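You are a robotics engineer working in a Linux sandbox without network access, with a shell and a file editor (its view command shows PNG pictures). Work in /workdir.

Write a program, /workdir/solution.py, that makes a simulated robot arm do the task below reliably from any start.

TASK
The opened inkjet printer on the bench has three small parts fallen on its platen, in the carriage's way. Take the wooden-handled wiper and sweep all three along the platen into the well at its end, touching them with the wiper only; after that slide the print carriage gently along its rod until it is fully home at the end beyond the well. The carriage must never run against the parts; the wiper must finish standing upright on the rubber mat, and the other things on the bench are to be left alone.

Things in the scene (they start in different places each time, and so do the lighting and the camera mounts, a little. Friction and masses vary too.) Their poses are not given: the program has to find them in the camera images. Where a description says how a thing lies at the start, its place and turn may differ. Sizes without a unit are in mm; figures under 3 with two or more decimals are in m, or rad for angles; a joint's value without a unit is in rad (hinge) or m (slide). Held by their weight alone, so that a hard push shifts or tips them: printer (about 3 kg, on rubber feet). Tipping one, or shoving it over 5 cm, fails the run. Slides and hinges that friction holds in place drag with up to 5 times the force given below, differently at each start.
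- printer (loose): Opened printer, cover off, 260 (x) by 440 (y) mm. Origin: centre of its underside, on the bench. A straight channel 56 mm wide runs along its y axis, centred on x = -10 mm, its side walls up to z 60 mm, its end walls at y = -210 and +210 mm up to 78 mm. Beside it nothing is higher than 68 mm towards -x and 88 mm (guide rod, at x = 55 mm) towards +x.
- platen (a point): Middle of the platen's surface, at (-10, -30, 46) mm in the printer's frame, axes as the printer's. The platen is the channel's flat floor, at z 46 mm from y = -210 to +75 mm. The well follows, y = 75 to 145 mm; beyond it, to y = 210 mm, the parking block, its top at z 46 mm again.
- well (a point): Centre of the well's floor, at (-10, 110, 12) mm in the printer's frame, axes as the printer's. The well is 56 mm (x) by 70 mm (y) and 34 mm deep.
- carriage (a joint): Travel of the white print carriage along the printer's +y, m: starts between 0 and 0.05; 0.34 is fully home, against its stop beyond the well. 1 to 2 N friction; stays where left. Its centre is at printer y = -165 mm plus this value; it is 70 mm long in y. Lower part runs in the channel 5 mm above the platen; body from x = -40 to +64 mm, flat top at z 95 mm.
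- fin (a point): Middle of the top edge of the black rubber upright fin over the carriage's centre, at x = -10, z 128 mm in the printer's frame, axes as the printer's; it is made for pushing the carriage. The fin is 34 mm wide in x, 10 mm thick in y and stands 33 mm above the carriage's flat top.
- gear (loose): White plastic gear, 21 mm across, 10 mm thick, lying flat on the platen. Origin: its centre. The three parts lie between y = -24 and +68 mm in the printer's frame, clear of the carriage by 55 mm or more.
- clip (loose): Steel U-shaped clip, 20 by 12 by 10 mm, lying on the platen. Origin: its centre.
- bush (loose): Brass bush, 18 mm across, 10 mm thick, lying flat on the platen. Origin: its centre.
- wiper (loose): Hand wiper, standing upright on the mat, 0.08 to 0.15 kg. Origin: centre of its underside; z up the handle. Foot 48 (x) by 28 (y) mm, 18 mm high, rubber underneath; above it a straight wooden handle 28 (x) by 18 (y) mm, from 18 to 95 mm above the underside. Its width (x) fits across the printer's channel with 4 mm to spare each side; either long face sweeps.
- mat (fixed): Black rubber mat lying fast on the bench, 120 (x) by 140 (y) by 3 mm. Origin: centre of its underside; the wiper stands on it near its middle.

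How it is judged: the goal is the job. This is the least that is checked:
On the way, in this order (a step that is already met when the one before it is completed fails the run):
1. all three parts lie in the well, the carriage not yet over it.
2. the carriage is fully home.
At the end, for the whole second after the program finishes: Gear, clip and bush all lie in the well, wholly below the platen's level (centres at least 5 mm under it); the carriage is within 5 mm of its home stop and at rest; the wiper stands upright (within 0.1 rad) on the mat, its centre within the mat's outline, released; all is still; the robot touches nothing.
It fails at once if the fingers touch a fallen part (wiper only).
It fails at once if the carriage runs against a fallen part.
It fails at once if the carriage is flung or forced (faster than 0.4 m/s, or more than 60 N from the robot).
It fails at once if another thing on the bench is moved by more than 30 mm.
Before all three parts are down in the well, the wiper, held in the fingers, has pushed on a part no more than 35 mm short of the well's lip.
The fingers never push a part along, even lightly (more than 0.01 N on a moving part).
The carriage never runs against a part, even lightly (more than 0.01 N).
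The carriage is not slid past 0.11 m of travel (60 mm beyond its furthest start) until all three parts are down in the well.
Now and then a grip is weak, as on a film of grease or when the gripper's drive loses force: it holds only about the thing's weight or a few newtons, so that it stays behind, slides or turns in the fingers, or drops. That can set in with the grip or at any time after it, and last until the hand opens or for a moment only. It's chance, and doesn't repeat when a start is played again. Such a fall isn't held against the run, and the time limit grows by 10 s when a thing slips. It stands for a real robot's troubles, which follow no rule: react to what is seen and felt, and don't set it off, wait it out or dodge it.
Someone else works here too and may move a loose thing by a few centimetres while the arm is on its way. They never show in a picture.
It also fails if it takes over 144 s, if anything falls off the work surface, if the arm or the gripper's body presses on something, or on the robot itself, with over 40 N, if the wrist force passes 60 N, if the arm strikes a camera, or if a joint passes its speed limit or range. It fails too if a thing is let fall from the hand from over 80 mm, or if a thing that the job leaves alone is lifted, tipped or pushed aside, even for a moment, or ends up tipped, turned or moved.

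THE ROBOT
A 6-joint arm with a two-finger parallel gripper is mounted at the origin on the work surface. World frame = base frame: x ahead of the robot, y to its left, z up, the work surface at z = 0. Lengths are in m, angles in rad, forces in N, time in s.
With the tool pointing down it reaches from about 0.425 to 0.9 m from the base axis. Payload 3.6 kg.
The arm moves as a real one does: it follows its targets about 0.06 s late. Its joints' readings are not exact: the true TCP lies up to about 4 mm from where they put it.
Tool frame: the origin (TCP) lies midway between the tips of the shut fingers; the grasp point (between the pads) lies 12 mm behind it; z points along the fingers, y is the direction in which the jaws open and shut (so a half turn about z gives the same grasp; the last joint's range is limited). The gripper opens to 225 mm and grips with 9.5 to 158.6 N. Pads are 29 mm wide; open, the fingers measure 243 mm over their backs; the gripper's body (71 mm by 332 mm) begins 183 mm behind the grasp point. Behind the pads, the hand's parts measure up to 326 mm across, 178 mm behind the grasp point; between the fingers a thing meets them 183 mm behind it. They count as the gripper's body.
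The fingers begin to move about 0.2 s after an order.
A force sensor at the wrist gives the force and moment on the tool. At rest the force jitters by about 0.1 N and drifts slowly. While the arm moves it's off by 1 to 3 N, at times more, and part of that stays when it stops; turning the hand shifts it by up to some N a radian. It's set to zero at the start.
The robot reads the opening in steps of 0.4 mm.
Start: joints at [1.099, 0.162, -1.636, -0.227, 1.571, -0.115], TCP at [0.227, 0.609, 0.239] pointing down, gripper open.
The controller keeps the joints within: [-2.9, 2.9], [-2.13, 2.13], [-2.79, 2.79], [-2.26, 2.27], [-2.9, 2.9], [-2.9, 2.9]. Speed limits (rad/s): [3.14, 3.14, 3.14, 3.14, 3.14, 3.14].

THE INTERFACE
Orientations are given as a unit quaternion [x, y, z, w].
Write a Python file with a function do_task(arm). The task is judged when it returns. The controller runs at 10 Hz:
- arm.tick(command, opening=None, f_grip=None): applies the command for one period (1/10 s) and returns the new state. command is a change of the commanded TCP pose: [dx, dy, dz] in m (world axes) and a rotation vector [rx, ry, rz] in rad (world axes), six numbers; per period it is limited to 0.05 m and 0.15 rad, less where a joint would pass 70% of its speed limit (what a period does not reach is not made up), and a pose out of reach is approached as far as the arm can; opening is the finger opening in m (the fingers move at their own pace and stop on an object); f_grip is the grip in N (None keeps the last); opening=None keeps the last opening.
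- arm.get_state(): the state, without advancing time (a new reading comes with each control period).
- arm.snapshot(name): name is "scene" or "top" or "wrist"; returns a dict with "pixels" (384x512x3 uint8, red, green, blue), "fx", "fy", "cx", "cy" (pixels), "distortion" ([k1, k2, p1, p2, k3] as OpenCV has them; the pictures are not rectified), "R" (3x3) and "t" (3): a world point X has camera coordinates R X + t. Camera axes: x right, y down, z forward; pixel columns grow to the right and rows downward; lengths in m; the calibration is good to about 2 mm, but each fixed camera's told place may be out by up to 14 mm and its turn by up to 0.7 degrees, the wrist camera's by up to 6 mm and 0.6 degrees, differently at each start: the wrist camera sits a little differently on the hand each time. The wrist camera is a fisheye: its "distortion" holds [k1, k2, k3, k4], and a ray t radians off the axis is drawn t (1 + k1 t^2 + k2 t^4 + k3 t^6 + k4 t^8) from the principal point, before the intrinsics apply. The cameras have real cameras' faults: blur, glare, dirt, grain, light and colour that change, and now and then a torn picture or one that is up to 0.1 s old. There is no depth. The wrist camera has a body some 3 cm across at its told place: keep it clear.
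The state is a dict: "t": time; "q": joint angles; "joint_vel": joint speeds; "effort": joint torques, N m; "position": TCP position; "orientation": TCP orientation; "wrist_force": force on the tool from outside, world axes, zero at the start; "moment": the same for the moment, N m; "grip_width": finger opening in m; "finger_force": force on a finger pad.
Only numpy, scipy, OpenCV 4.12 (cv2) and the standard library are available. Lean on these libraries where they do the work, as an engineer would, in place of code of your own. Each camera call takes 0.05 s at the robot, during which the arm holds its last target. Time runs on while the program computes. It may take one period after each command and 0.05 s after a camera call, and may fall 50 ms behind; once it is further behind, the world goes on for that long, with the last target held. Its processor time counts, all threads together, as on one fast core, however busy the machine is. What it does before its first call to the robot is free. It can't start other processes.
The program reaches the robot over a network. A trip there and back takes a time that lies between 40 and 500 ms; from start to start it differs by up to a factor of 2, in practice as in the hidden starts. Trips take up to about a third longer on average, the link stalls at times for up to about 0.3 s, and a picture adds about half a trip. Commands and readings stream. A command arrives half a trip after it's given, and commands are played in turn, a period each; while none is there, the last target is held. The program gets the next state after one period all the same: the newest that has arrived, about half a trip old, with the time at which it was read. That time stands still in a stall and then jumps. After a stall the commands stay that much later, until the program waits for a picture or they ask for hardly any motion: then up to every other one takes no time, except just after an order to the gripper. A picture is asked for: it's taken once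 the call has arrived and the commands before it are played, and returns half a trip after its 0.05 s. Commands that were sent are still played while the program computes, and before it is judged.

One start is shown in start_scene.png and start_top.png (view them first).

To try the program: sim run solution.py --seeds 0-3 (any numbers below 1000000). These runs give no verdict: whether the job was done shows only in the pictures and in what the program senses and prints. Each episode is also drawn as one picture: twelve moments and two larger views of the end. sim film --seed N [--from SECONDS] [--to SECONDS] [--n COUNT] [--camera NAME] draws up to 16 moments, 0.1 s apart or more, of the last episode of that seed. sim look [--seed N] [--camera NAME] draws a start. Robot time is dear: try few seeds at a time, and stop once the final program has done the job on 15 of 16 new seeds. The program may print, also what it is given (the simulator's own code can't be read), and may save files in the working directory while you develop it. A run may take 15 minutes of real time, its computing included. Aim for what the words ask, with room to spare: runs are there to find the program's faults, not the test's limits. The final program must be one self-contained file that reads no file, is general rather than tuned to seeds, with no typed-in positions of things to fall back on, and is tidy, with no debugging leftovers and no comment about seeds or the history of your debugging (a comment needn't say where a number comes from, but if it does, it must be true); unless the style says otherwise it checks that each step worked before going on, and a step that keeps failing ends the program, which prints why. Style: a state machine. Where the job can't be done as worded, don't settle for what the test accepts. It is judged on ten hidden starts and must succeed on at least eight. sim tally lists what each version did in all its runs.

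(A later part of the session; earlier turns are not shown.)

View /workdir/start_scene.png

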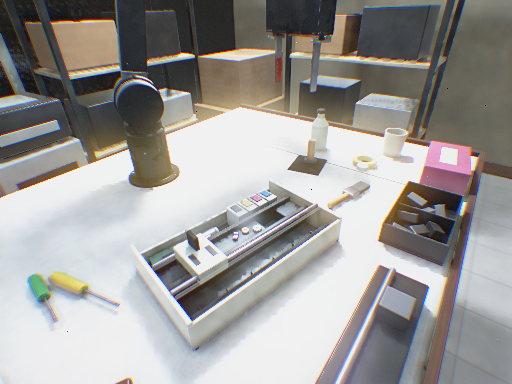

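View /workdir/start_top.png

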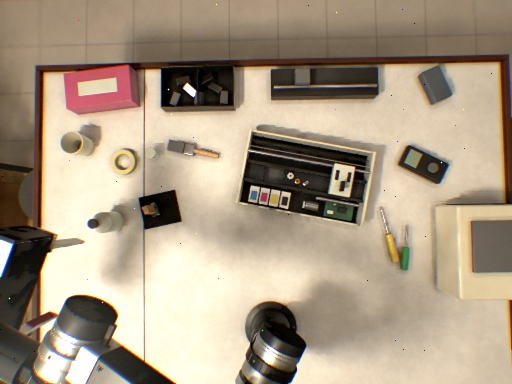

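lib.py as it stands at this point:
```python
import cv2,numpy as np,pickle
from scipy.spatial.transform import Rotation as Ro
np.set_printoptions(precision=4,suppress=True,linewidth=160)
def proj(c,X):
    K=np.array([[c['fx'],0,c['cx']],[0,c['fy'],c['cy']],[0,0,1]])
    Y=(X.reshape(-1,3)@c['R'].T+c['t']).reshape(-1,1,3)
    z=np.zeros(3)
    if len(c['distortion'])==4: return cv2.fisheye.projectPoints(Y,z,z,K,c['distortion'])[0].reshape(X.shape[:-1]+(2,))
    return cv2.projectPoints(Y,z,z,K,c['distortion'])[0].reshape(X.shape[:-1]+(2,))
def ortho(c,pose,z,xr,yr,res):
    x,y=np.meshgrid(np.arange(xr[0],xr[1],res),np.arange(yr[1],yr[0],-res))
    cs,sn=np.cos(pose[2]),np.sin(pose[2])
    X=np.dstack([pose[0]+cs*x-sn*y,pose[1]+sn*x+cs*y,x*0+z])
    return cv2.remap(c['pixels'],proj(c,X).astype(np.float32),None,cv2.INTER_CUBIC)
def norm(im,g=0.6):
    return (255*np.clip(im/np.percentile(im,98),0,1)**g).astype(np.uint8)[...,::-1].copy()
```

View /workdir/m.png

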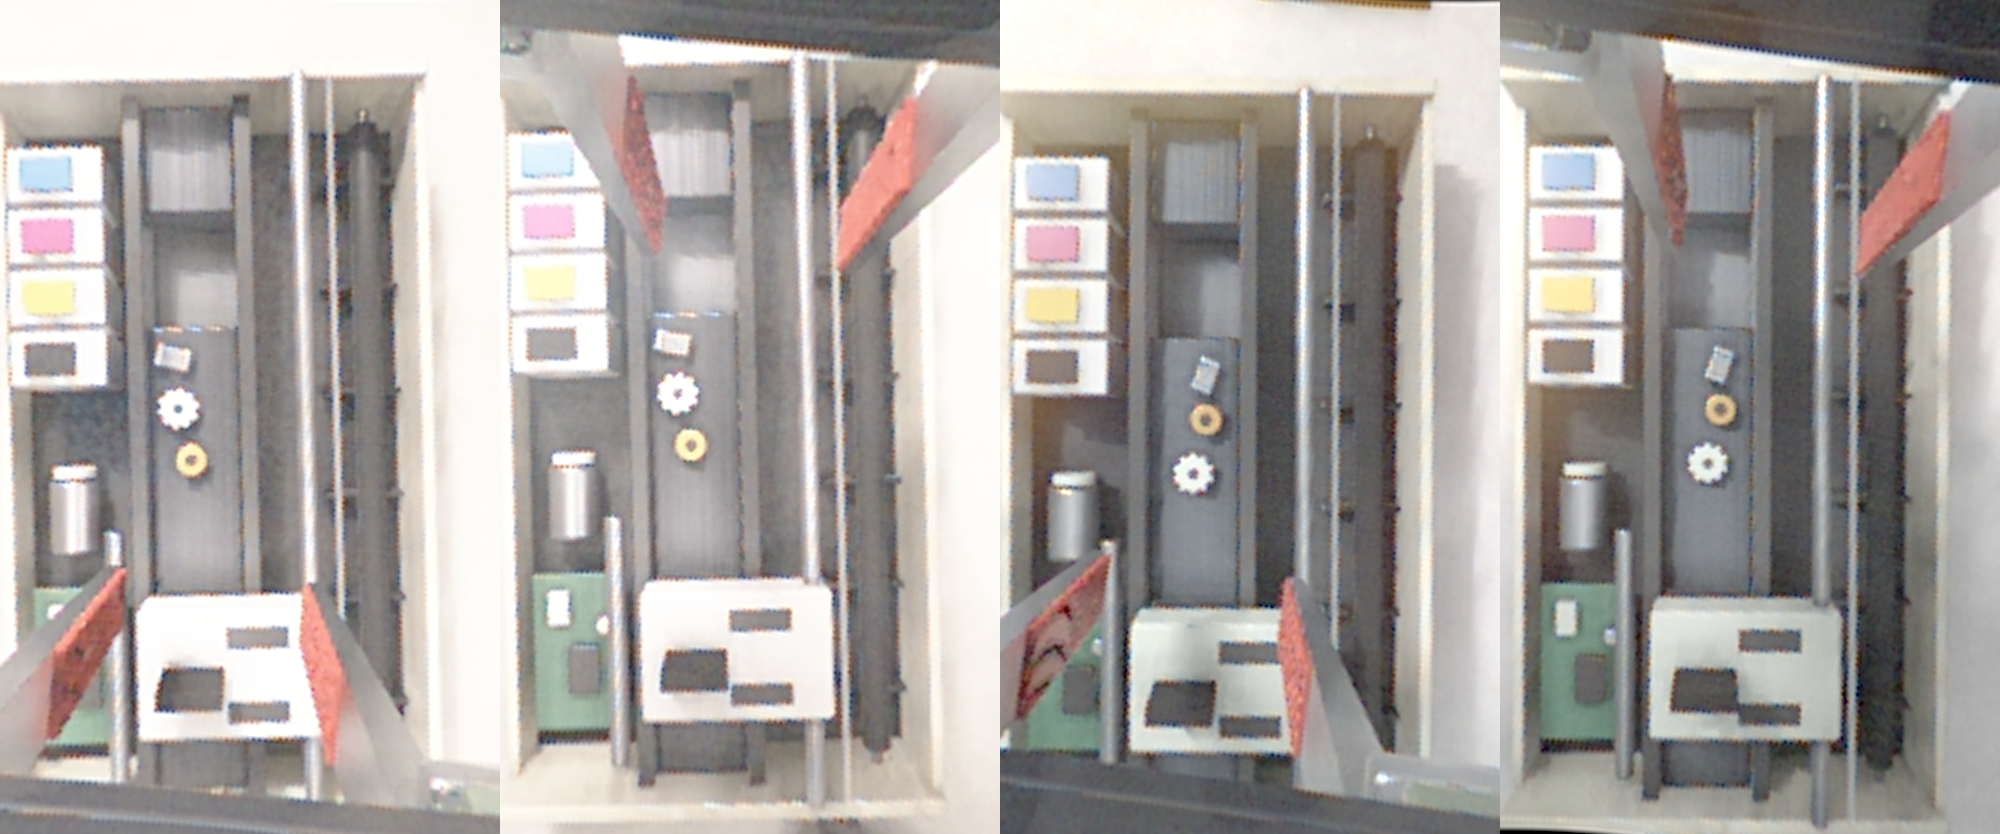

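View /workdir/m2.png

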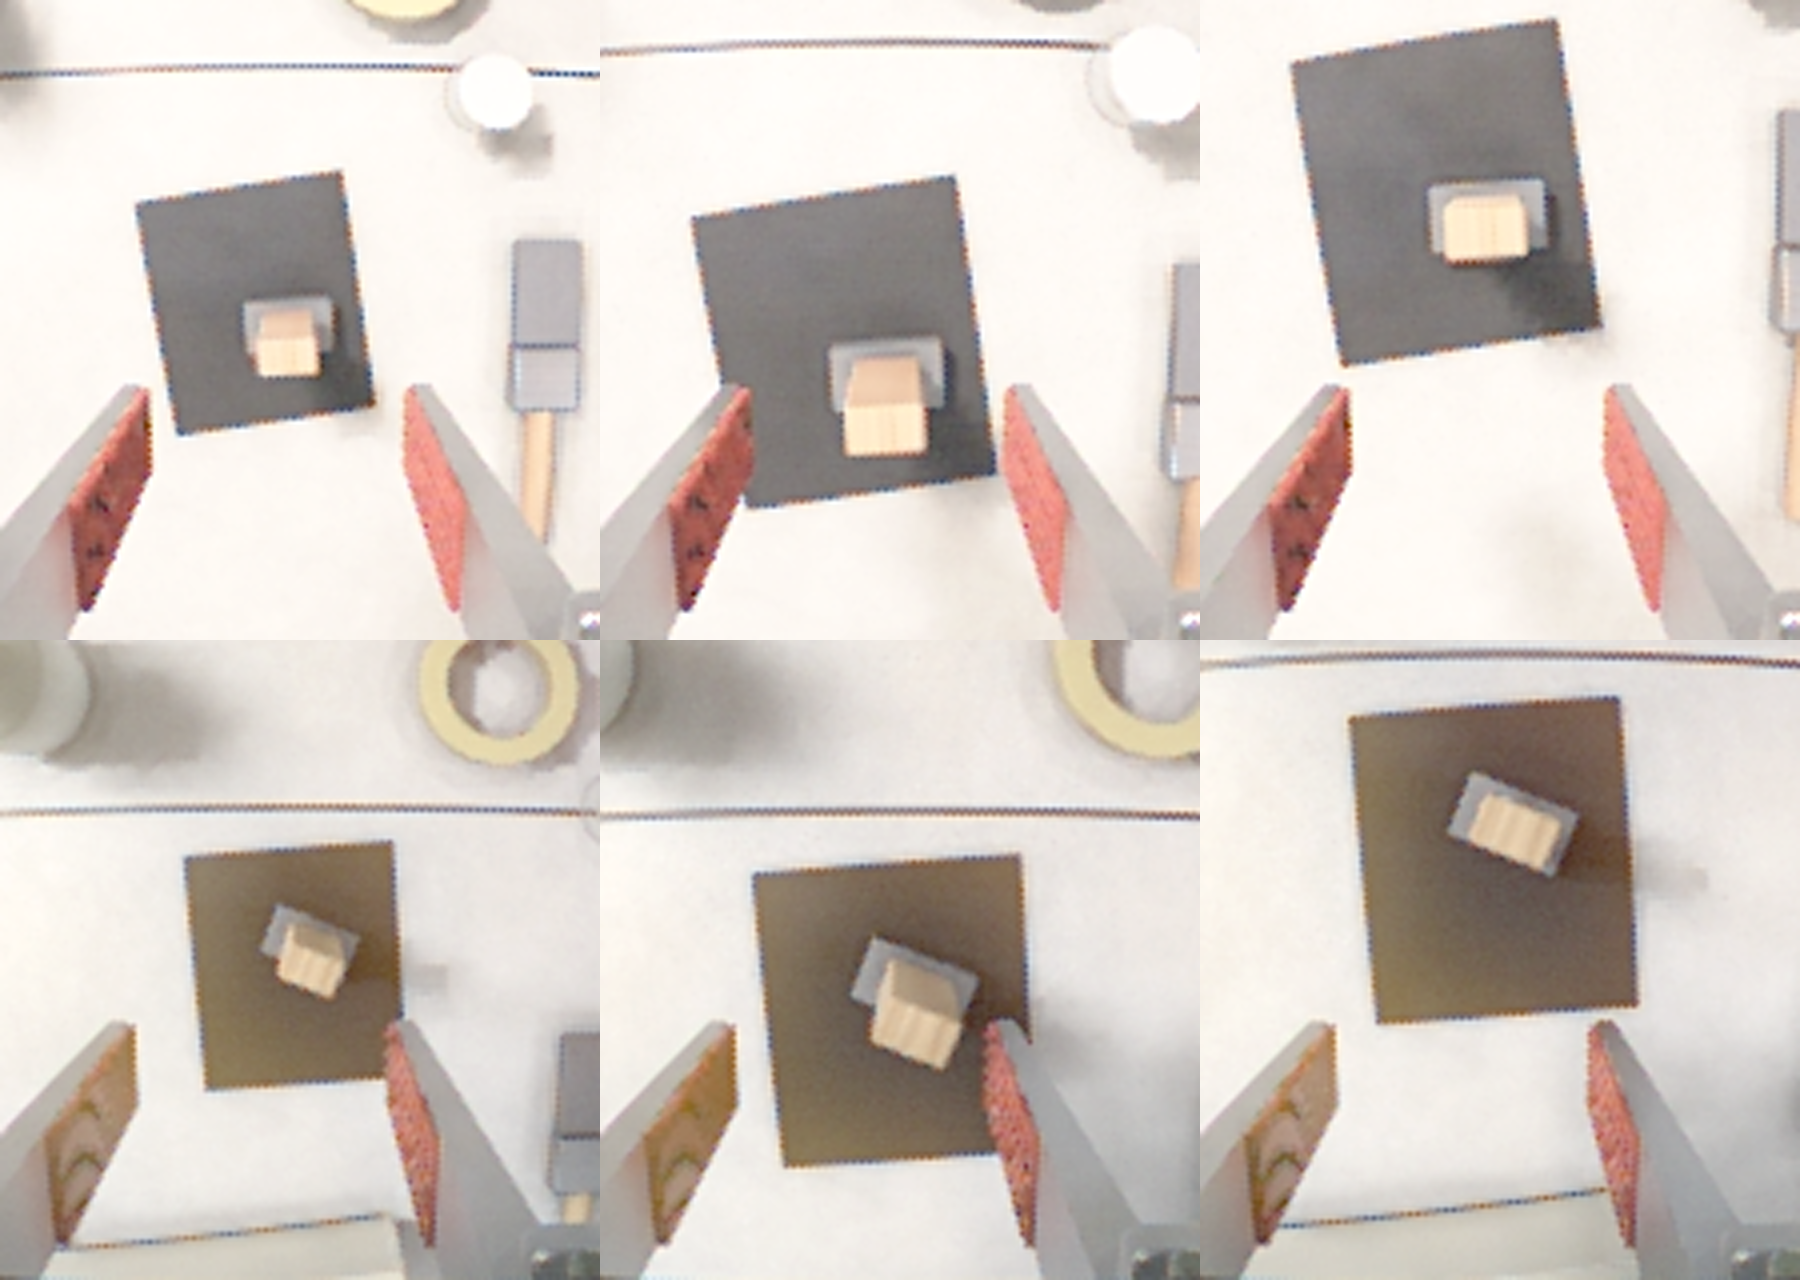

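```bash
cd /workdir; python3 -c "
from lib import *
for f in ('4937','4545'):
    D=pickle.load(open(f'd/p_{f}.pk','rb'))
    for c in D:
      if c['name']=='wrist':
        s=c['state'];Rt=Ro.from_quat(s['orientation']).as_matrix();C=-c['R'].T@c['t']
        print(s['position'],Rt.T@(C-s['position'])*1000,Ro.from_matrix(Rt.T@c['R'].T).as_rotvec(),s['grip_width'],c['fx'],c['cx'])
"
cat > probe2.py <<'E'
import numpy as np
from scipy.spatial.transform import Rotation as Ro
np.set_printoptions(precision=1,suppress=True,linewidth=160)
def do_task(arm):
    p=arm.get_state()['position'].copy()
    for dp,n,kind in (([0.1,-0.1,0.05],10,0),([0,0,-0.06],6,0),([0.1,-0.1,0],14,1),([0.003,0,0],3,0)):
        dp=np.array(dp);t=np.linspace(0,1,n+1)
        u=np.diff((1-np.cos(np.pi*t))/2) if kind==0 else np.diff(t**3*(10-15*t+6*t*t))
        for k in list(u)+[0]*14:
            s=arm.tick(np.r_[dp*k,0,0,0],0.05);p=p+dp*k
            print(round(s['t'],2),int(k>0),(s['position']-p)*1000,s['wrist_force'],round(s['grip_width'],3))
E
sim run probe2.py --seeds 0
```

```text
[0.5361 0.323  0.2505] [  82.9121   10.168  -293.9746] [-0.1614 -0.1596  1.5658] 0.08000399999999999 239.18080000000003 255.8488
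[0.5362 0.323  0.1304] [  82.934    10.2132 -294.0584] [-0.1615 -0.1594  1.5659] 0.08000399999999999 239.18080000000003 255.8488
[0.5358 0.253  0.1304] [  83.0906   10.1286 -294.0631] [-0.16   -0.1589  1.5658] 0.08000399999999999 239.18080000000003 255.8488
[ 0.4937 -0.1827  0.2005] [  82.9345   10.1667 -293.9531] [-0.1613 -0.1595  1.5658] 0.08000399999999999 239.18080000000003 255.8488
[ 0.4938 -0.2626  0.1502] [  82.898    10.222  -294.0712] [-0.1616 -0.1595  1.5659] 0.08000399999999999 239.18080000000003 255.8488
[ 0.4439 -0.1824  0.1605] [  82.9347   10.1947 -294.0386] [-0.1614 -0.1593  1.5658] 0.08000399999999999 239.18080000000003 255.8488
[ 0.4938 -0.1024  0.1505] [  82.8882   10.2437 -293.8828] [-0.1617 -0.1595  1.5659] 0.08000399999999999 239.18080000000003 255.8488
[ 0.4938 -0.2327  0.1505] [  82.7155   10.0605 -294.0852] [-0.1612 -0.1581  1.5655] 0.000354 239.18080000000003 255.8488
[0.4786 0.3812 0.2505] [  82.9069   10.1848 -294.0507] [-0.1615 -0.1595  1.5659] 0.08000399999999999 239.18080000000003 255.8488
[0.4783 0.381  0.13  ] [  82.9221   10.1881 -293.9958] [-0.1614 -0.1595  1.5659] 0.08000399999999999 239.18080000000003 255.8488
[0.4787 0.3111 0.1305] [  82.9281   10.2058 -293.9863] [-0.1614 -0.1595  1.5659] 0.08000399999999999 239.18080000000003 255.8488
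[0.4547 0.003  0.2005] [  82.9198   10.1899 -293.9994] [-0.1614 -0.1595  1.5659] 0.08000399999999999 239.18080000000003 255.8488
[ 0.4544 -0.0773  0.1503] [  82.9291   10.1604 -294.0091] [-0.1614 -0.1595  1.5659] 0.08000399999999999 239.18080000000003 255.8488
[0.4049 0.0037 0.1606] [  82.9498   10.1815 -294.0492] [-0.1613 -0.1593  1.5658] 0.08000399999999999 239.18080000000003 255.8488
[0.4547 0.083  0.1505] [  82.9226   10.2478 -293.8877] [-0.1616 -0.1593  1.5659] 0.08000399999999999 239.18080000000003 255.8488
[ 0.4546 -0.0472  0.1502] [  82.9347   10.1339 -294.1695] [-0.1608 -0.1594  1.5659] 0.000354 239.18080000000003 255.8488
seed 0: ran (10.46 s)
  peaks (forces smoothed over 0.04 s; joint_speed as a share of its limit): {'wrist_N': 3.27, 'joint_speed': 0.14}
  printed:
    0.0 1 [-2.4  2.4 -1.2] [0. 0. 0.] 0.225
    0.0 1 [-9.5  9.5 -4.8] [0. 0. 0.] 0.225
    0.0 1 [-20.6  20.6 -10.3] [0. 0. 0.] 0.225
    0.08 1 [-34.5  34.6 -17.3] [-0.1 -0.2  0.5] 0.225
    0.18 1 [-50.  50. -25.] [0.1 0.2 0.4] 0.225
    0.34 1 [-65.5  65.5 -32.7] [-0.1  0.1  0.4] 0.225
    0.42 1 [-78.5  79.  -39.7] [-1.2  1.9 -1. ] 0.225
    0.53 1 [-83.6  86.  -41.5] [-1.1  1.5 -1.4] 0.224
    0.61 1 [-82.4  85.2 -40.2] [-1.4  1.2  0.5] 0.217
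    0.71 1 [-72.1  74.3 -35.1] [-1.6  0.1  0.4] 0.204
    0.79 0 [-59.8  61.7 -29. ] [-1.   0.9 -0.6] 0.193
    0.88 0 [-46.8  48.6 -22.6] [-0.3  0.2  0.4] 0.181
    0.97 0 [-32.3  32.3 -16.6] [-0.8 -0.5  0.5] 0.168
    1.07 0 [-20.   17.2 -12.4] [-0.3 -0.7 -0.8] 0.154
    1.18 0 [-9.7  6.7 -7.3] [ 1.  -1.7  0.5] 0.141
    1.3 0 [-1.8  0.6 -1.9] [ 0.  -0.5  1. ] 0.124
    1.43 0 [-0.1 -0.4 -0.4] [-0.4  0.1  0.3] 0.106
    1.53 0 [ 0.  -0.2 -0. ] [-0.4  0.4  0.2] 0.092
    1.59 0 [ 0.1 -0.1  0.1] [-0.3  0.4  0.3] 0.085
    1.69 0 [0.2 0.  0.3] [-0.2  0.3 -0.1] 0.071
    1.85 0 [0.3 0.1 0.5] [0.2 0.5 0. ] 0.052
    1.95 0 [0.3 0.1 0.5] [0.2 0.2 0.2] 0.05
    2.04 0 [0.3 0.1 0.5] [-0.1  0.   0.1] 0.05
    2.14 0 [0.3 0.1 0.6] [0.2 0.3 0.2] 0.05
    2.19 1 [0.3 0.1 4.6] [-0.2  0.1 -0.1] 0.05
    2.27 1 [ 0.3  0.1 15.6] [-0.   0.4  0. ] 0.05
    2.38 1 [ 0.3  0.1 30.6] [-0.   0.1  0.1] 0.05
    2.44 1 [ 0.3  0.1 45.6] [-0.1  0.2  0.1] 0.05
    2.54 1 [ 0.3  0.1 56.6] [-0.1  0.2 -0.1] 0.05
    2.76 1 [ 0.3  0.1 60.6] [-0.   0.3  0. ] 0.05
    2.83 0 [ 0.6  0.4 60.5] [0.1 0.5 3.3] 0.05
    2.93 0 [ 1.3  1.3 53.7] [0.4 0.7 1.7] 0.05
    3.05 0 [ 1.2  1.2 38.7] [-0.3 -0.8  1.7] 0.05
    3.15 0 [ 1.1  1.1 23.8] [ 0.3  0.2 -1.7] 0.05
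    3.2 0 [ 1.   1.  17.5] [-0.4 -0.4 -0.7] 0.05
    3.3 0 [0.9 0.9 8.5] [-0.  -0.3 -1. ] 0.05
    3.39 0 [0.8 0.7 4.5] [-0.2 -0.1 -0.6] 0.05
    3.47 0 [0.7 0.7 3.4] [-0.2  0.3  0.1] 0.05
    3.57 0 [0.6 0.5 2.4] [-0.  -0.1  0.3] 0.05
    3.73 0 [0.5 0.3 1.2] [-0.4  0.   0.2] 0.05
    3.79 0 [0.4 0.2 1. ] [0.1 0.  0.3] 0.05
    3.86 0 [0.4 0.2 0.8] [-0.   0.   0.3] 0.05
    3.96 0 [0.4 0.2 0.7] [0.1 0.  0.3] 0.05
    4.15 0 [0.3 0.2 0.6] [-0.3  0.3  0.4] 0.05
    4.18 1 [0.  0.5 0.5] [-0.1  0.   0.1] 0.05
    4.27 1 [-2.   2.5  0.5] [-0.1  0.2  0.3] 0.05
    4.37 1 [-6.6  7.1  0.5] [-0.   0.2  0.3] 0.05
    4.46 1 [-14.1  14.6   0.5] [-0.1  0.1  0.4] 0.05
    4.56 1 [-24.3  24.8   0.5] [0.1 0.3 0.3] 0.05
    4.72 1 [-36.5  36.9   0.5] [-0.1  0.2  0.2] 0.05
    4.85 1 [-49.7  50.1   0.5] [ 0.  -0.1  0.2] 0.05
    4.95 1 [-63.   63.2   0.3] [0.2 0.3 0.6] 0.05
    5.06 1 [-73.9  73.6  -0.7] [-1.3  0.8  0.2] 0.05
    5.16 1 [-79.   78.3  -2.7] [-2.1  0.6 -2.2] 0.05
    5.18 1 [-84.7  83.9  -3.1] [-0.5 -0.3 -1.5] 0.05
    5.26 1 [-82.8  82.   -3. ] [-1.  -0.  -0.4] 0.05
    5.36 1 [-73.4  73.6  -1.6] [-0.7  1.   0.9] 0.05
    5.52 1 [-53.2  53.7  -0.4] [-1.1 -0.7  1.5] 0.05
    5.64 0 [-36.6  37.1  -0.3] [-0.5 -0.4  0.3] 0.05
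    5.74 0 [-24.5  24.9  -0.2] [ 1.3 -1.3  1. ] 0.05
    5.81 0 [-17.5  17.9  -0. ] [ 1.  -0.5  0.6] 0.05
    5.91 0 [-9.1  9.5  0.2] [ 0.8 -0.7  0.4] 0.05
    6.05 0 [-2.   2.3  0.3] [ 0.9 -0.9  0.4] 0.05
    6.15 0 [-0.2  0.5  0.3] [ 0.6 -0.5  0.2] 0.05
    6.18 0 [-0.1  0.3  0.3] [ 0.1 -0.1  0.4] 0.05
    6.26 0 [0.1 0.2 0.3] [-0.   0.1  0.2] 0.05
    6.36 0 [0.1 0.2 0.3] [0.  0.1 0.1] 0.05
    6.54 0 [0.1 0.2 0.3] [-0.1  0.2  0.2] 0.05
    6.58 0 [0.1 0.2 0.3] [0.1 0.2 0.4] 0.05
    6.67 0 [0.1 0.2 0.3] [-0.1 -0.   0.1] 0.05
    6.77 0 [0.1 0.2 0.3] [0.  0.  0.2] 0.05
    6.91 0 [0.1 0.2 0.3] [-0.2  0.2  0.1] 0.05
    7.02 1 [-0.7  0.2  0.3] [-0.1  0.2  0.2] 0.05
    7.12 1 [-2.2  0.2  0.3] [0.  0.1 0.2] 0.05
    7.22 1 [-2.9  0.2  0.3] [-0.1  0.1  0.2] 0.05
    7.32 0 [-2.9  0.2  0.3] [-0.1  0.1  0.2] 0.05
    7.38 0 [-2.9  0.2  0.3] [ 0.1 -0.1  0.2] 0.05
    7.42 0 [-2.9  0.2  0.3] [-0.2  0.2 -0. ] 0.05
    7.52 0 [-2.9  0.2  0.3] [-0.   0.1  0.2] 0.05
    7.74 0 [-2.5 -0.3  0.3] [-0.2  0.3  0.2] 0.05
    7.78 0 [-2.3 -0.5  0.3] [0.1 0.1 0.2] 0.05
    7.85 0 [-1.9 -0.9  0.3] [0.  0.1 0.2] 0.05
    7.95 0 [-1.2 -0.7  1.1] [0.  0.3 0.4] 0.05
    8.12 0 [-0.3 -0.   1.5] [-0.1  0.2  0.3] 0.05
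    8.18 0 [-0.2  0.   1.3] [-0.   0.3  0.3] 0.05
    8.21 0 [-0.1  0.1  1.2] [-0.2  0.3  0.5] 0.05
    8.31 0 [0.  0.2 0.9] [-0.2 -0.   0.4] 0.05
    8.53 0 [0.2 0.3 0.6] [-0.3  0.1  0.3] 0.05
    8.65 0 [0.2 0.3 0.6] [-0.  -0.1  0.2] 0.05
seed 0 drawn, picture: /workdir/pics/film_4_0.png
1 run
```

```bash
cd /workdir; cat > core.py <<'E'
import cv2
import numpy as np
from scipy.ndimage import map_coordinates
from scipy.optimize import least_squares
from scipy.spatial.transform import Rotation

def place(pose, points):
    x, y, z, yaw = pose[:4]
    c, s = np.cos(yaw), np.sin(yaw)
    return np.asarray(points, float) @ np.array([[c, s, 0], [-s, c, 0], [0, 0, 1]]) + [x, y, z]

class View:
    def __init__(self, shot, state):
        self.K = np.array([[shot["fx"], 0, shot["cx"]], [0, shot["fy"], shot["cy"]], [0, 0, 1]])
        self.dist=np.asarray(shot['distortion']); self.R=shot['R']; self.t=shot['t']
        self.rgb=cv2.GaussianBlur(shot['pixels'].astype(np.float32),(0,0),0.7)
        self.rgb/=np.percentile(self.rgb[:230].reshape(-1,3),85,axis=0)
        self.white=self.rgb.min(2)
        self.free=np.ones(self.white.shape,np.uint8)
        hand=Rotation.from_quat(state['orientation']); w=state['grip_width']/2
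        for s in (-1,1):
            P=[(x*a,s*(w+y),z) for a in (-1,1) for x,ys,z in ((.02,(-.006,.014),.004),(.028,(-.006,.032),-.18)) for y in ys]
            uv=self.project(hand.apply(P)+state['position'],np.zeros(6))
            cv2.fillConvexPoly(self.free,cv2.convexHull(uv.astype(np.int32)),0)
        self.free[245:]=0
    def project(self,X,mount):
        Y=(X.reshape(-1,3)@self.R.T+self.t)[None]
        return cv2.fisheye.projectPoints(Y,mount[:3].copy(),mount[3:].copy(),self.K,self.dist)[0].reshape(X.shape[:-1]+(2,))

def edge(a,b,n=None):
    "bright on the left"
    a,b=np.array(a,float),np.array(b,float);L=np.linalg.norm(b-a)
    n=n or max(3,int(L/5));p=a+np.linspace(2.5/L,1-2.5/L,n)[:,None]*(b-a)
    return np.stack([p,p+(b-a)/L],1)/1000
def rect(x0,x1,y0,y1,z,bright=True,n=None):
    c=[(x0,y0,z),(x1,y0,z),(x1,y1,z),(x0,y1,z)]
    if not bright:c=c[::-1]
    return np.concatenate([edge(c[i-1],c[i],n) for i in range(4)])

def find(view,img,X,mount,reach,floor=0.02):
    uv=view.project(X,mount);p=uv[:,0];t=uv[:,1]-p;t/=np.linalg.norm(t,axis=1,keepdims=True)
    n=np.c_[-t[:,1],t[:,0]]
    s=np.arange(-reach-1,reach+1.01,0.5)
    G=p[:,None,None]+s[None,:,None,None]*n[:,None,None]+np.array([-1,0,1])[None,None,:,None]*t[:,None,None]
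    prof=map_coordinates(img,[G[...,1],G[...,0]],order=1,mode='nearest').mean(2)
    g=prof[:,:-2]-prof[:,2:];s=s[1:-1]
    k=g.argmax(1);ok=(k>0)&(k<len(s)-1);k=k.clip(1,len(s)-2);i=np.arange(len(k))
    a,b,c=g[i,k-1],g[i,k],g[i,k+1]
    off=s[k]+0.25*(a-c)/np.minimum(a-2*b+c,-1e-9)
    vis=map_coordinates(view.free,[p[:,1],p[:,0]],order=0)>0
    return p+off.clip(-reach,reach)[:,None]*n,n,ok&(b>floor)&vis,vis
E
cat > meas.py <<'E'
from lib import *; from core import *
G=[]
for f,p in (('4937',(0.505,-0.18,0.12)),('4545',(0.465,0.003,0.14))):
    D=pickle.load(open(f'd/p_{f}.pk','rb'))
    G.append([View(c,c['state']) for c in D if c['name']=='wrist' and c['tag']=='pr'])
# shared: cart x0,x1,y0,len,pitch,z ; label x0,x1,y0,len ; pcb x0 x1 y0 y1 z; marks x0 x1 ya yb len ; wall out
S0=np.array([-115,-61,39,33,36.5,66, -107,-77,46,19, -112,-65,-190,-85,30, 16,48,-27,15,12, 10.])
def model(S,q):
    E=[]
    for i in range(4):
        y=S[2]+i*S[4];E.append(rect(S[0],S[1],y,y+S[3],S[5],n=6))
        y=S[8]+i*S[4];E.append(rect(S[6],S[7],y,y+S[9],S[5],False,n=5))
    yc=-165+q
    E.append(rect(-40,64,yc-35,yc+35,95,n=14))
    for y in S[17:19]:E.append(rect(S[15],S[16],yc+y,yc+y+S[19],95,False,n=4))
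    E.append(edge((-38-S[20],30,60),(-38-S[20],-70,60),15));E.append(edge((18+S[20],-70,60),(18+S[20],200,60),40))
    E.append(edge((-36,145,46),(16,145,46),10));E.append(edge((16,75,46),(-36,75,46),10))
    return np.concatenate(E)
def unpack(v): return v[:21],v[21:].reshape(len(G),12)
v=np.r_[S0,0.508,-0.183,0,0.115,25,0,0,0,0,0,0,0, 0.469,0.0,0,0.135,15,0,0,0,0,0,0,0]
def mnt(P):return P[5:11]
import sys
for it,reach in enumerate((8,8,6,4,3,2,2,2)):
    S,Ps=unpack(v);M=[]
    for V,P in zip(G,Ps):
        X=place(P,model(S,P[4]));M.append([find(w,w.white,X,mnt(P),reach) for w in V])
    def res(v):
        S,Ps=unpack(v);r=[(S-S0)/(0.01 if it<4 else 5)]
        for V,P,m in zip(G,Ps,M):
            X=place(P,model(S,P[4]))[:,0]
            for w,(q,n,ok,vis) in zip(V,m): r.append((((w.project(X,mnt(P))-q)*n).sum(1)+P[11])[ok])
            r.append(P[5:11]/np.r_[[.01]*3,[.006]*3]*.4);r.append([P[2]/.004])
        return np.concatenate(r)
    o=least_squares(res,v,loss='cauchy',f_scale=reach/5,x_scale='jac',max_nfev=20);v=o.x
    print(reach,np.median(abs(o.fun)),len(o.fun))
S,Ps=unpack(v);print(S);print(Ps)
I=[]
for V,P in zip(G,Ps):
  R=[]
  for w in (V[1],V[2],V[3]):
    im=cv2.resize(norm(w.rgb*(0.6+0.4*w.free[...,None])),None,fx=3,fy=3,interpolation=cv2.INTER_CUBIC)
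    for u in w.project(place(P,model(S,P[4]))[:,0],mnt(P)): cv2.circle(im,tuple((u*3+1.5).astype(int)),1,(0,0,255),-1)
    R.append(im[:800,380:1100])
  I.append(np.hstack(R))
cv2.imwrite('m.png',np.vstack(I))
E
python3 meas.py
```

View /workdir/m.png

```text
8 2.691467795141298 1476
8 1.594377948190228 1469
6 1.0560197899945232 1333
4 0.6874095054256084 1132
3 0.41454706209814174 975
2 0.399959561110481 1007
2 0.39643904118425827 1006
2 0.2840444609948306 1006
[-116.7539  -68.6124   39.8105   32.2576   36.5036   57.6473 -112.2203  -78.757    45.6889   19.7368 -112.      -65.     -190.      -85.       30.
   16.       46.8167  -25.1289    8.0819   16.0106   10.4991]
[[ 0.5134 -0.1929  0.0003  0.0925 44.491  -0.0217 -0.03   -0.0291  0.0137 -0.0032 -0.0039 -0.0212]
 [ 0.4735  0.0185  0.0003  0.1442  8.5131 -0.0266  0.0104  0.005  -0.0087 -0.0059 -0.0052 -0.1998]]
```

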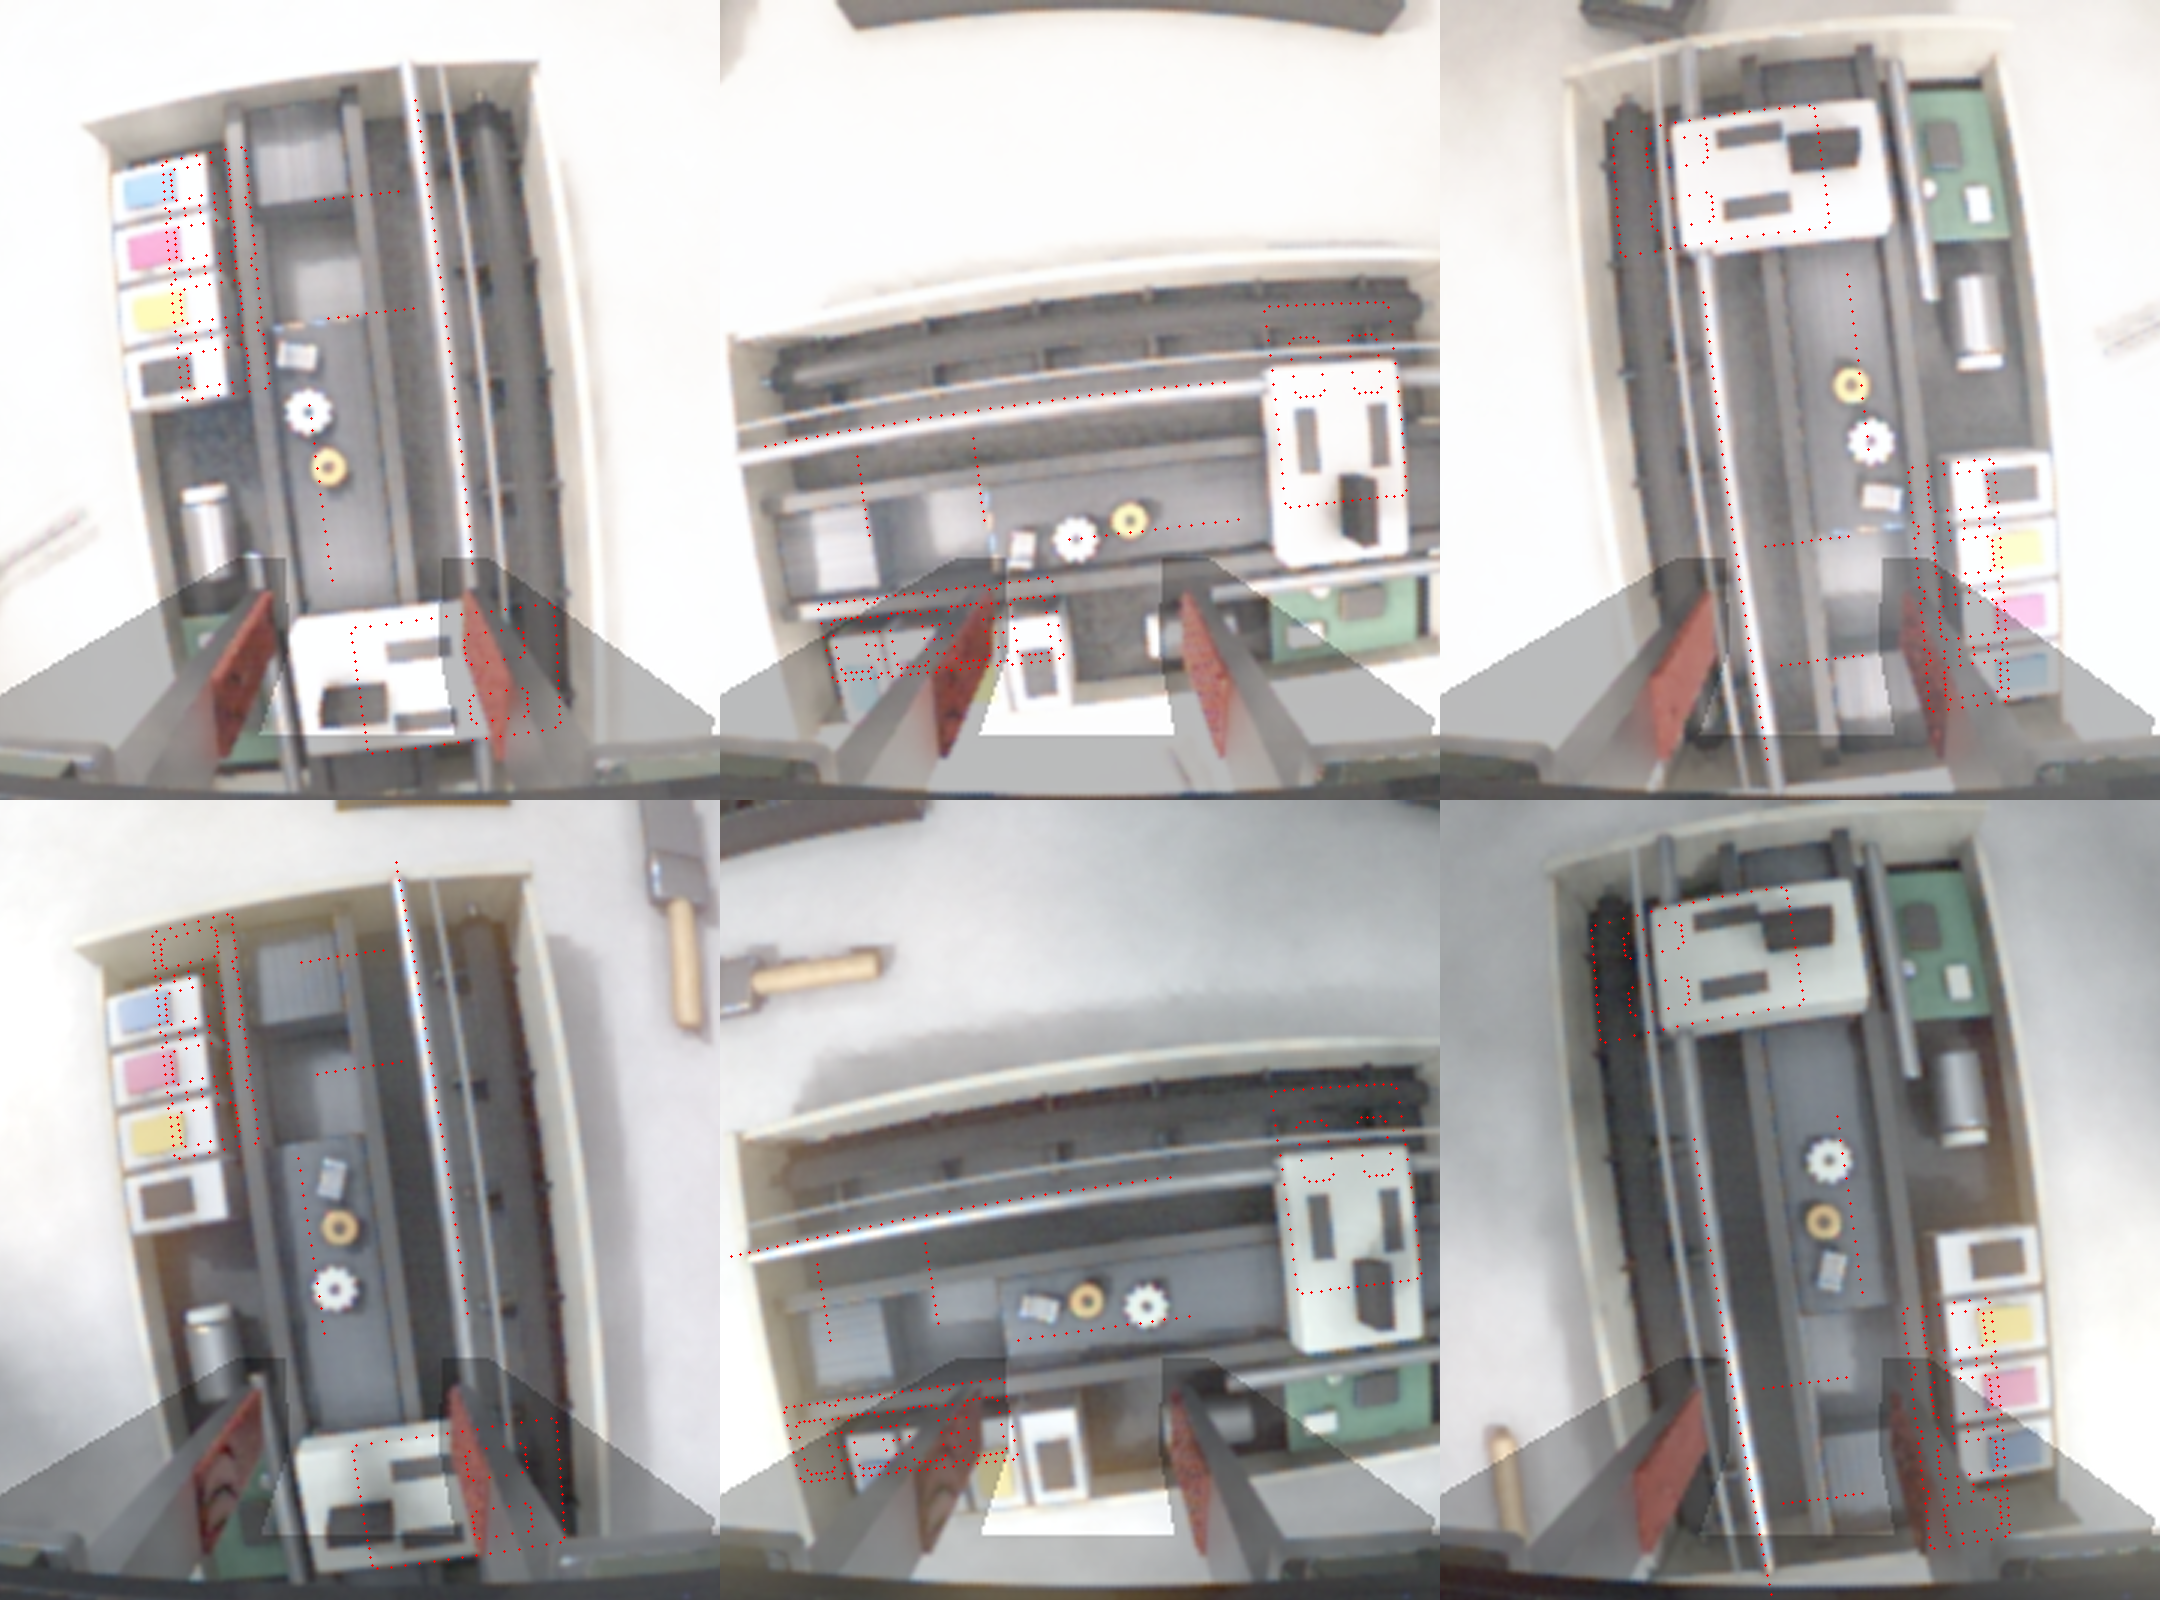

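```bash
cd /workdir; sed -i 's/((.02,(-.006,.014),.004),(.028,(-.006,.032),-.18))/((.014,(-.006,.012),.002),(.016,(-.004,.02),-.18))/' core.py; sed -i 's/0.508,-0.183,0,0.115,25/0.482,-0.196,0,0.115,40/; s/0.469,0.0,0,0.135,15/0.451,-0.021,0,0.135,35/; s/enumerate((8,8,6,4,3,2,2,2))/enumerate((6,6,4,3,3,3,2,2))/' meas.py; python3 meas.py
```

View /workdir/m.png

```text
6 0.3065654093370075 2256
6 0.3078723779267898 2399
4 0.25501052256169193 2365
3 0.23818461841159888 2299
3 0.1670598479221157 2298
3 0.17395381253848735 2288
2 0.17031789314966309 2305
2 0.1717424594187199 2303
[-115.316   -59.7217   38.4339   32.1494   36.0621   63.8363 -107.5223  -77.5364   44.5815   19.3528 -112.      -65.     -190.      -85.       30.
   20.1707   47.9961  -26.4641   13.6138   11.0466   10.034 ]
[[ 0.4824 -0.1955  0.0002  0.1109 44.1577 -0.0033 -0.0076 -0.0044  0.0037  0.0037 -0.0021 -0.143 ]
 [ 0.4479 -0.0218  0.0002  0.1315 44.2528 -0.0038 -0.0008 -0.0025 -0.0034  0.0026 -0.0022 -0.3059]]
```

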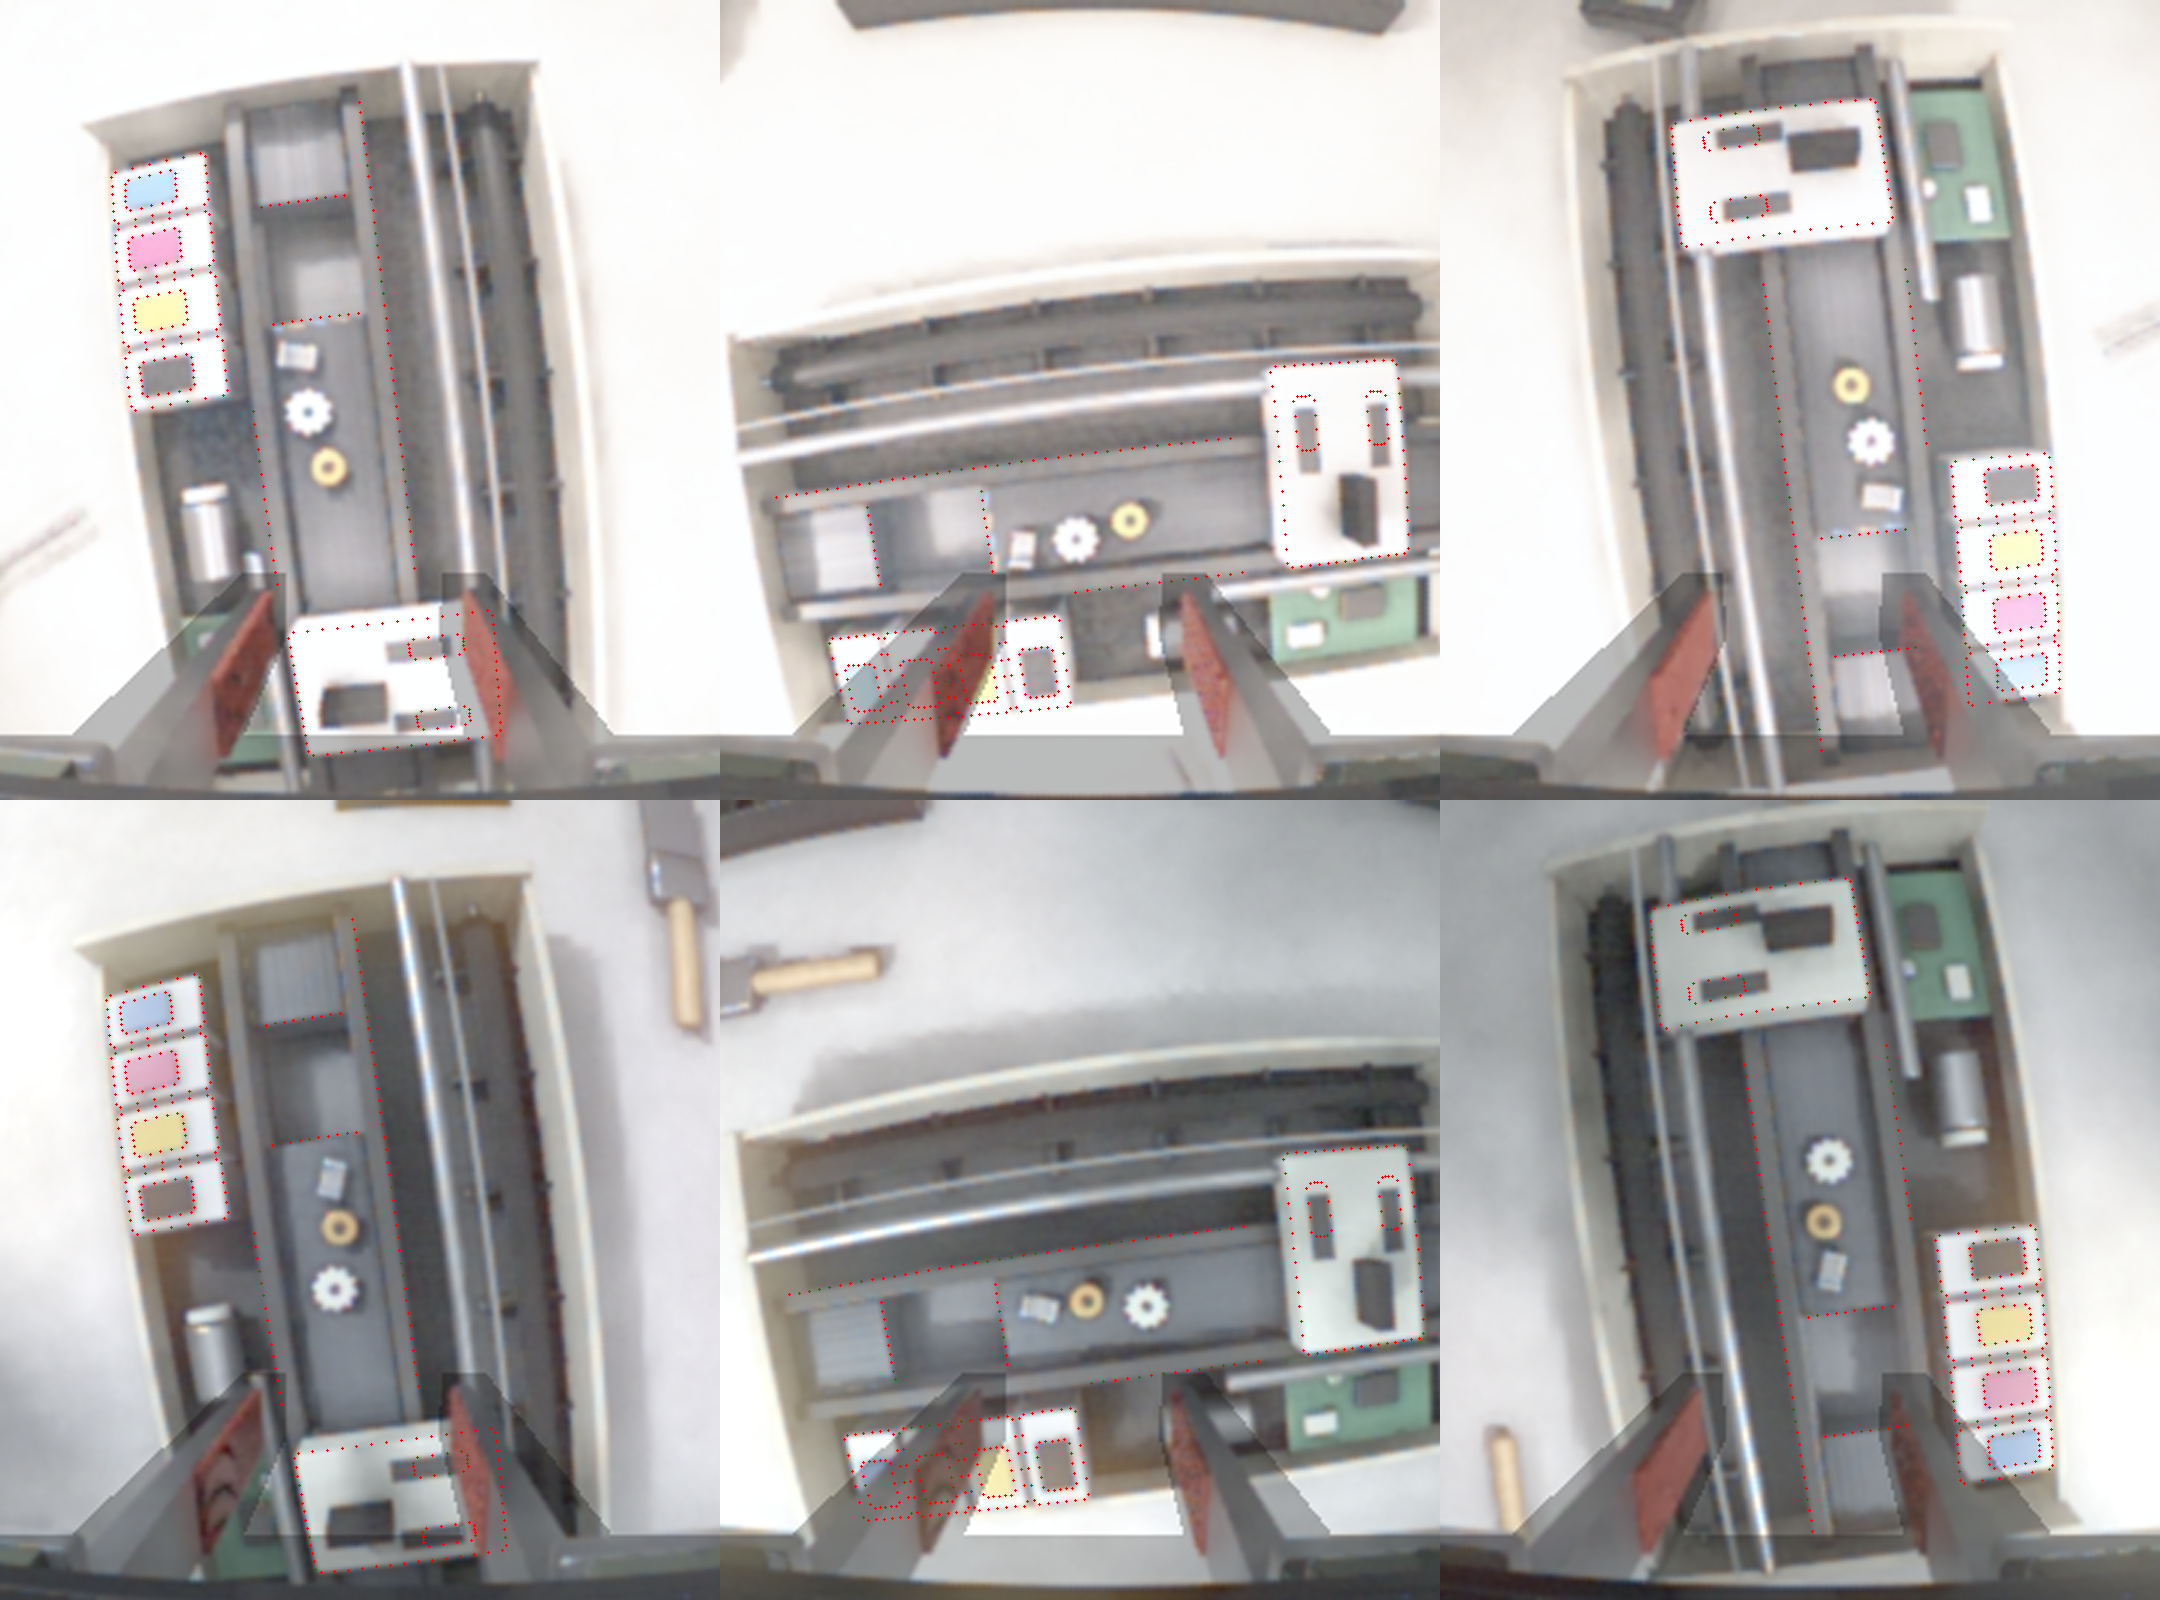

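```bash
cd /workdir; python3 - <<'E'
s=open('meas.py').read()
s=s.replace("16,48,-27,15,12, 10.","8,41,-26,14,11, 10.").replace("-115,-61,39,33,36.5,66, -107,-77,46,19","-115,-61,38,32,36,64, -107,-77,44.5,19.5")
s=s.replace("    return np.concatenate(E)","    global solid\n    solid=np.concatenate([np.full(len(e),i in (0,2,4,6,8,11,12)) for i,e in enumerate(E)])\n    return np.concatenate(E)")
s=s.replace("    def res(v):","""    for V,P,m in zip(G,Ps,M):
        X=place(P,model(S,P[4]));t=X[:,1]-X[:,0];out=np.c_[t[:,1],-t[:,0],0*t[:,0]]*1000
        for w,(q,n,ok,vis) in zip(V,m): ok&=~(solid&(((-w.R.T@w.t-X[:,0])*out).sum(1)>0.005))
    def res(v):""")
open('meas.py','w').write(s)
E
python3 meas.py
```

```text
6 1.7601571458068854 1790
6 0.2000174202175153 1881
4 0.1844833139172834 1985
3 0.1831368123335216 1992
3 0.17247979129041174 1991
3 0.1745640280712682 1993
2 0.17336615780366382 1995
2 0.17281588221033 1991
[-115.4674  -60.9975   38.5657   32.3398   36.0033   63.6786 -107.3184  -77.7089   44.9442   19.0211 -112.      -65.     -190.      -85.       30.
    8.6837   41.4474  -25.9896   14.0436   10.6742   10.1706]
[[ 0.4824 -0.1958  0.0002  0.1108 44.3628 -0.0024 -0.0067 -0.004   0.0033  0.0041 -0.0027 -0.2487]
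 [ 0.448  -0.022   0.0002  0.1311 44.4215 -0.0034 -0.0001 -0.0021 -0.0037  0.0028 -0.0027 -0.3896]]
```

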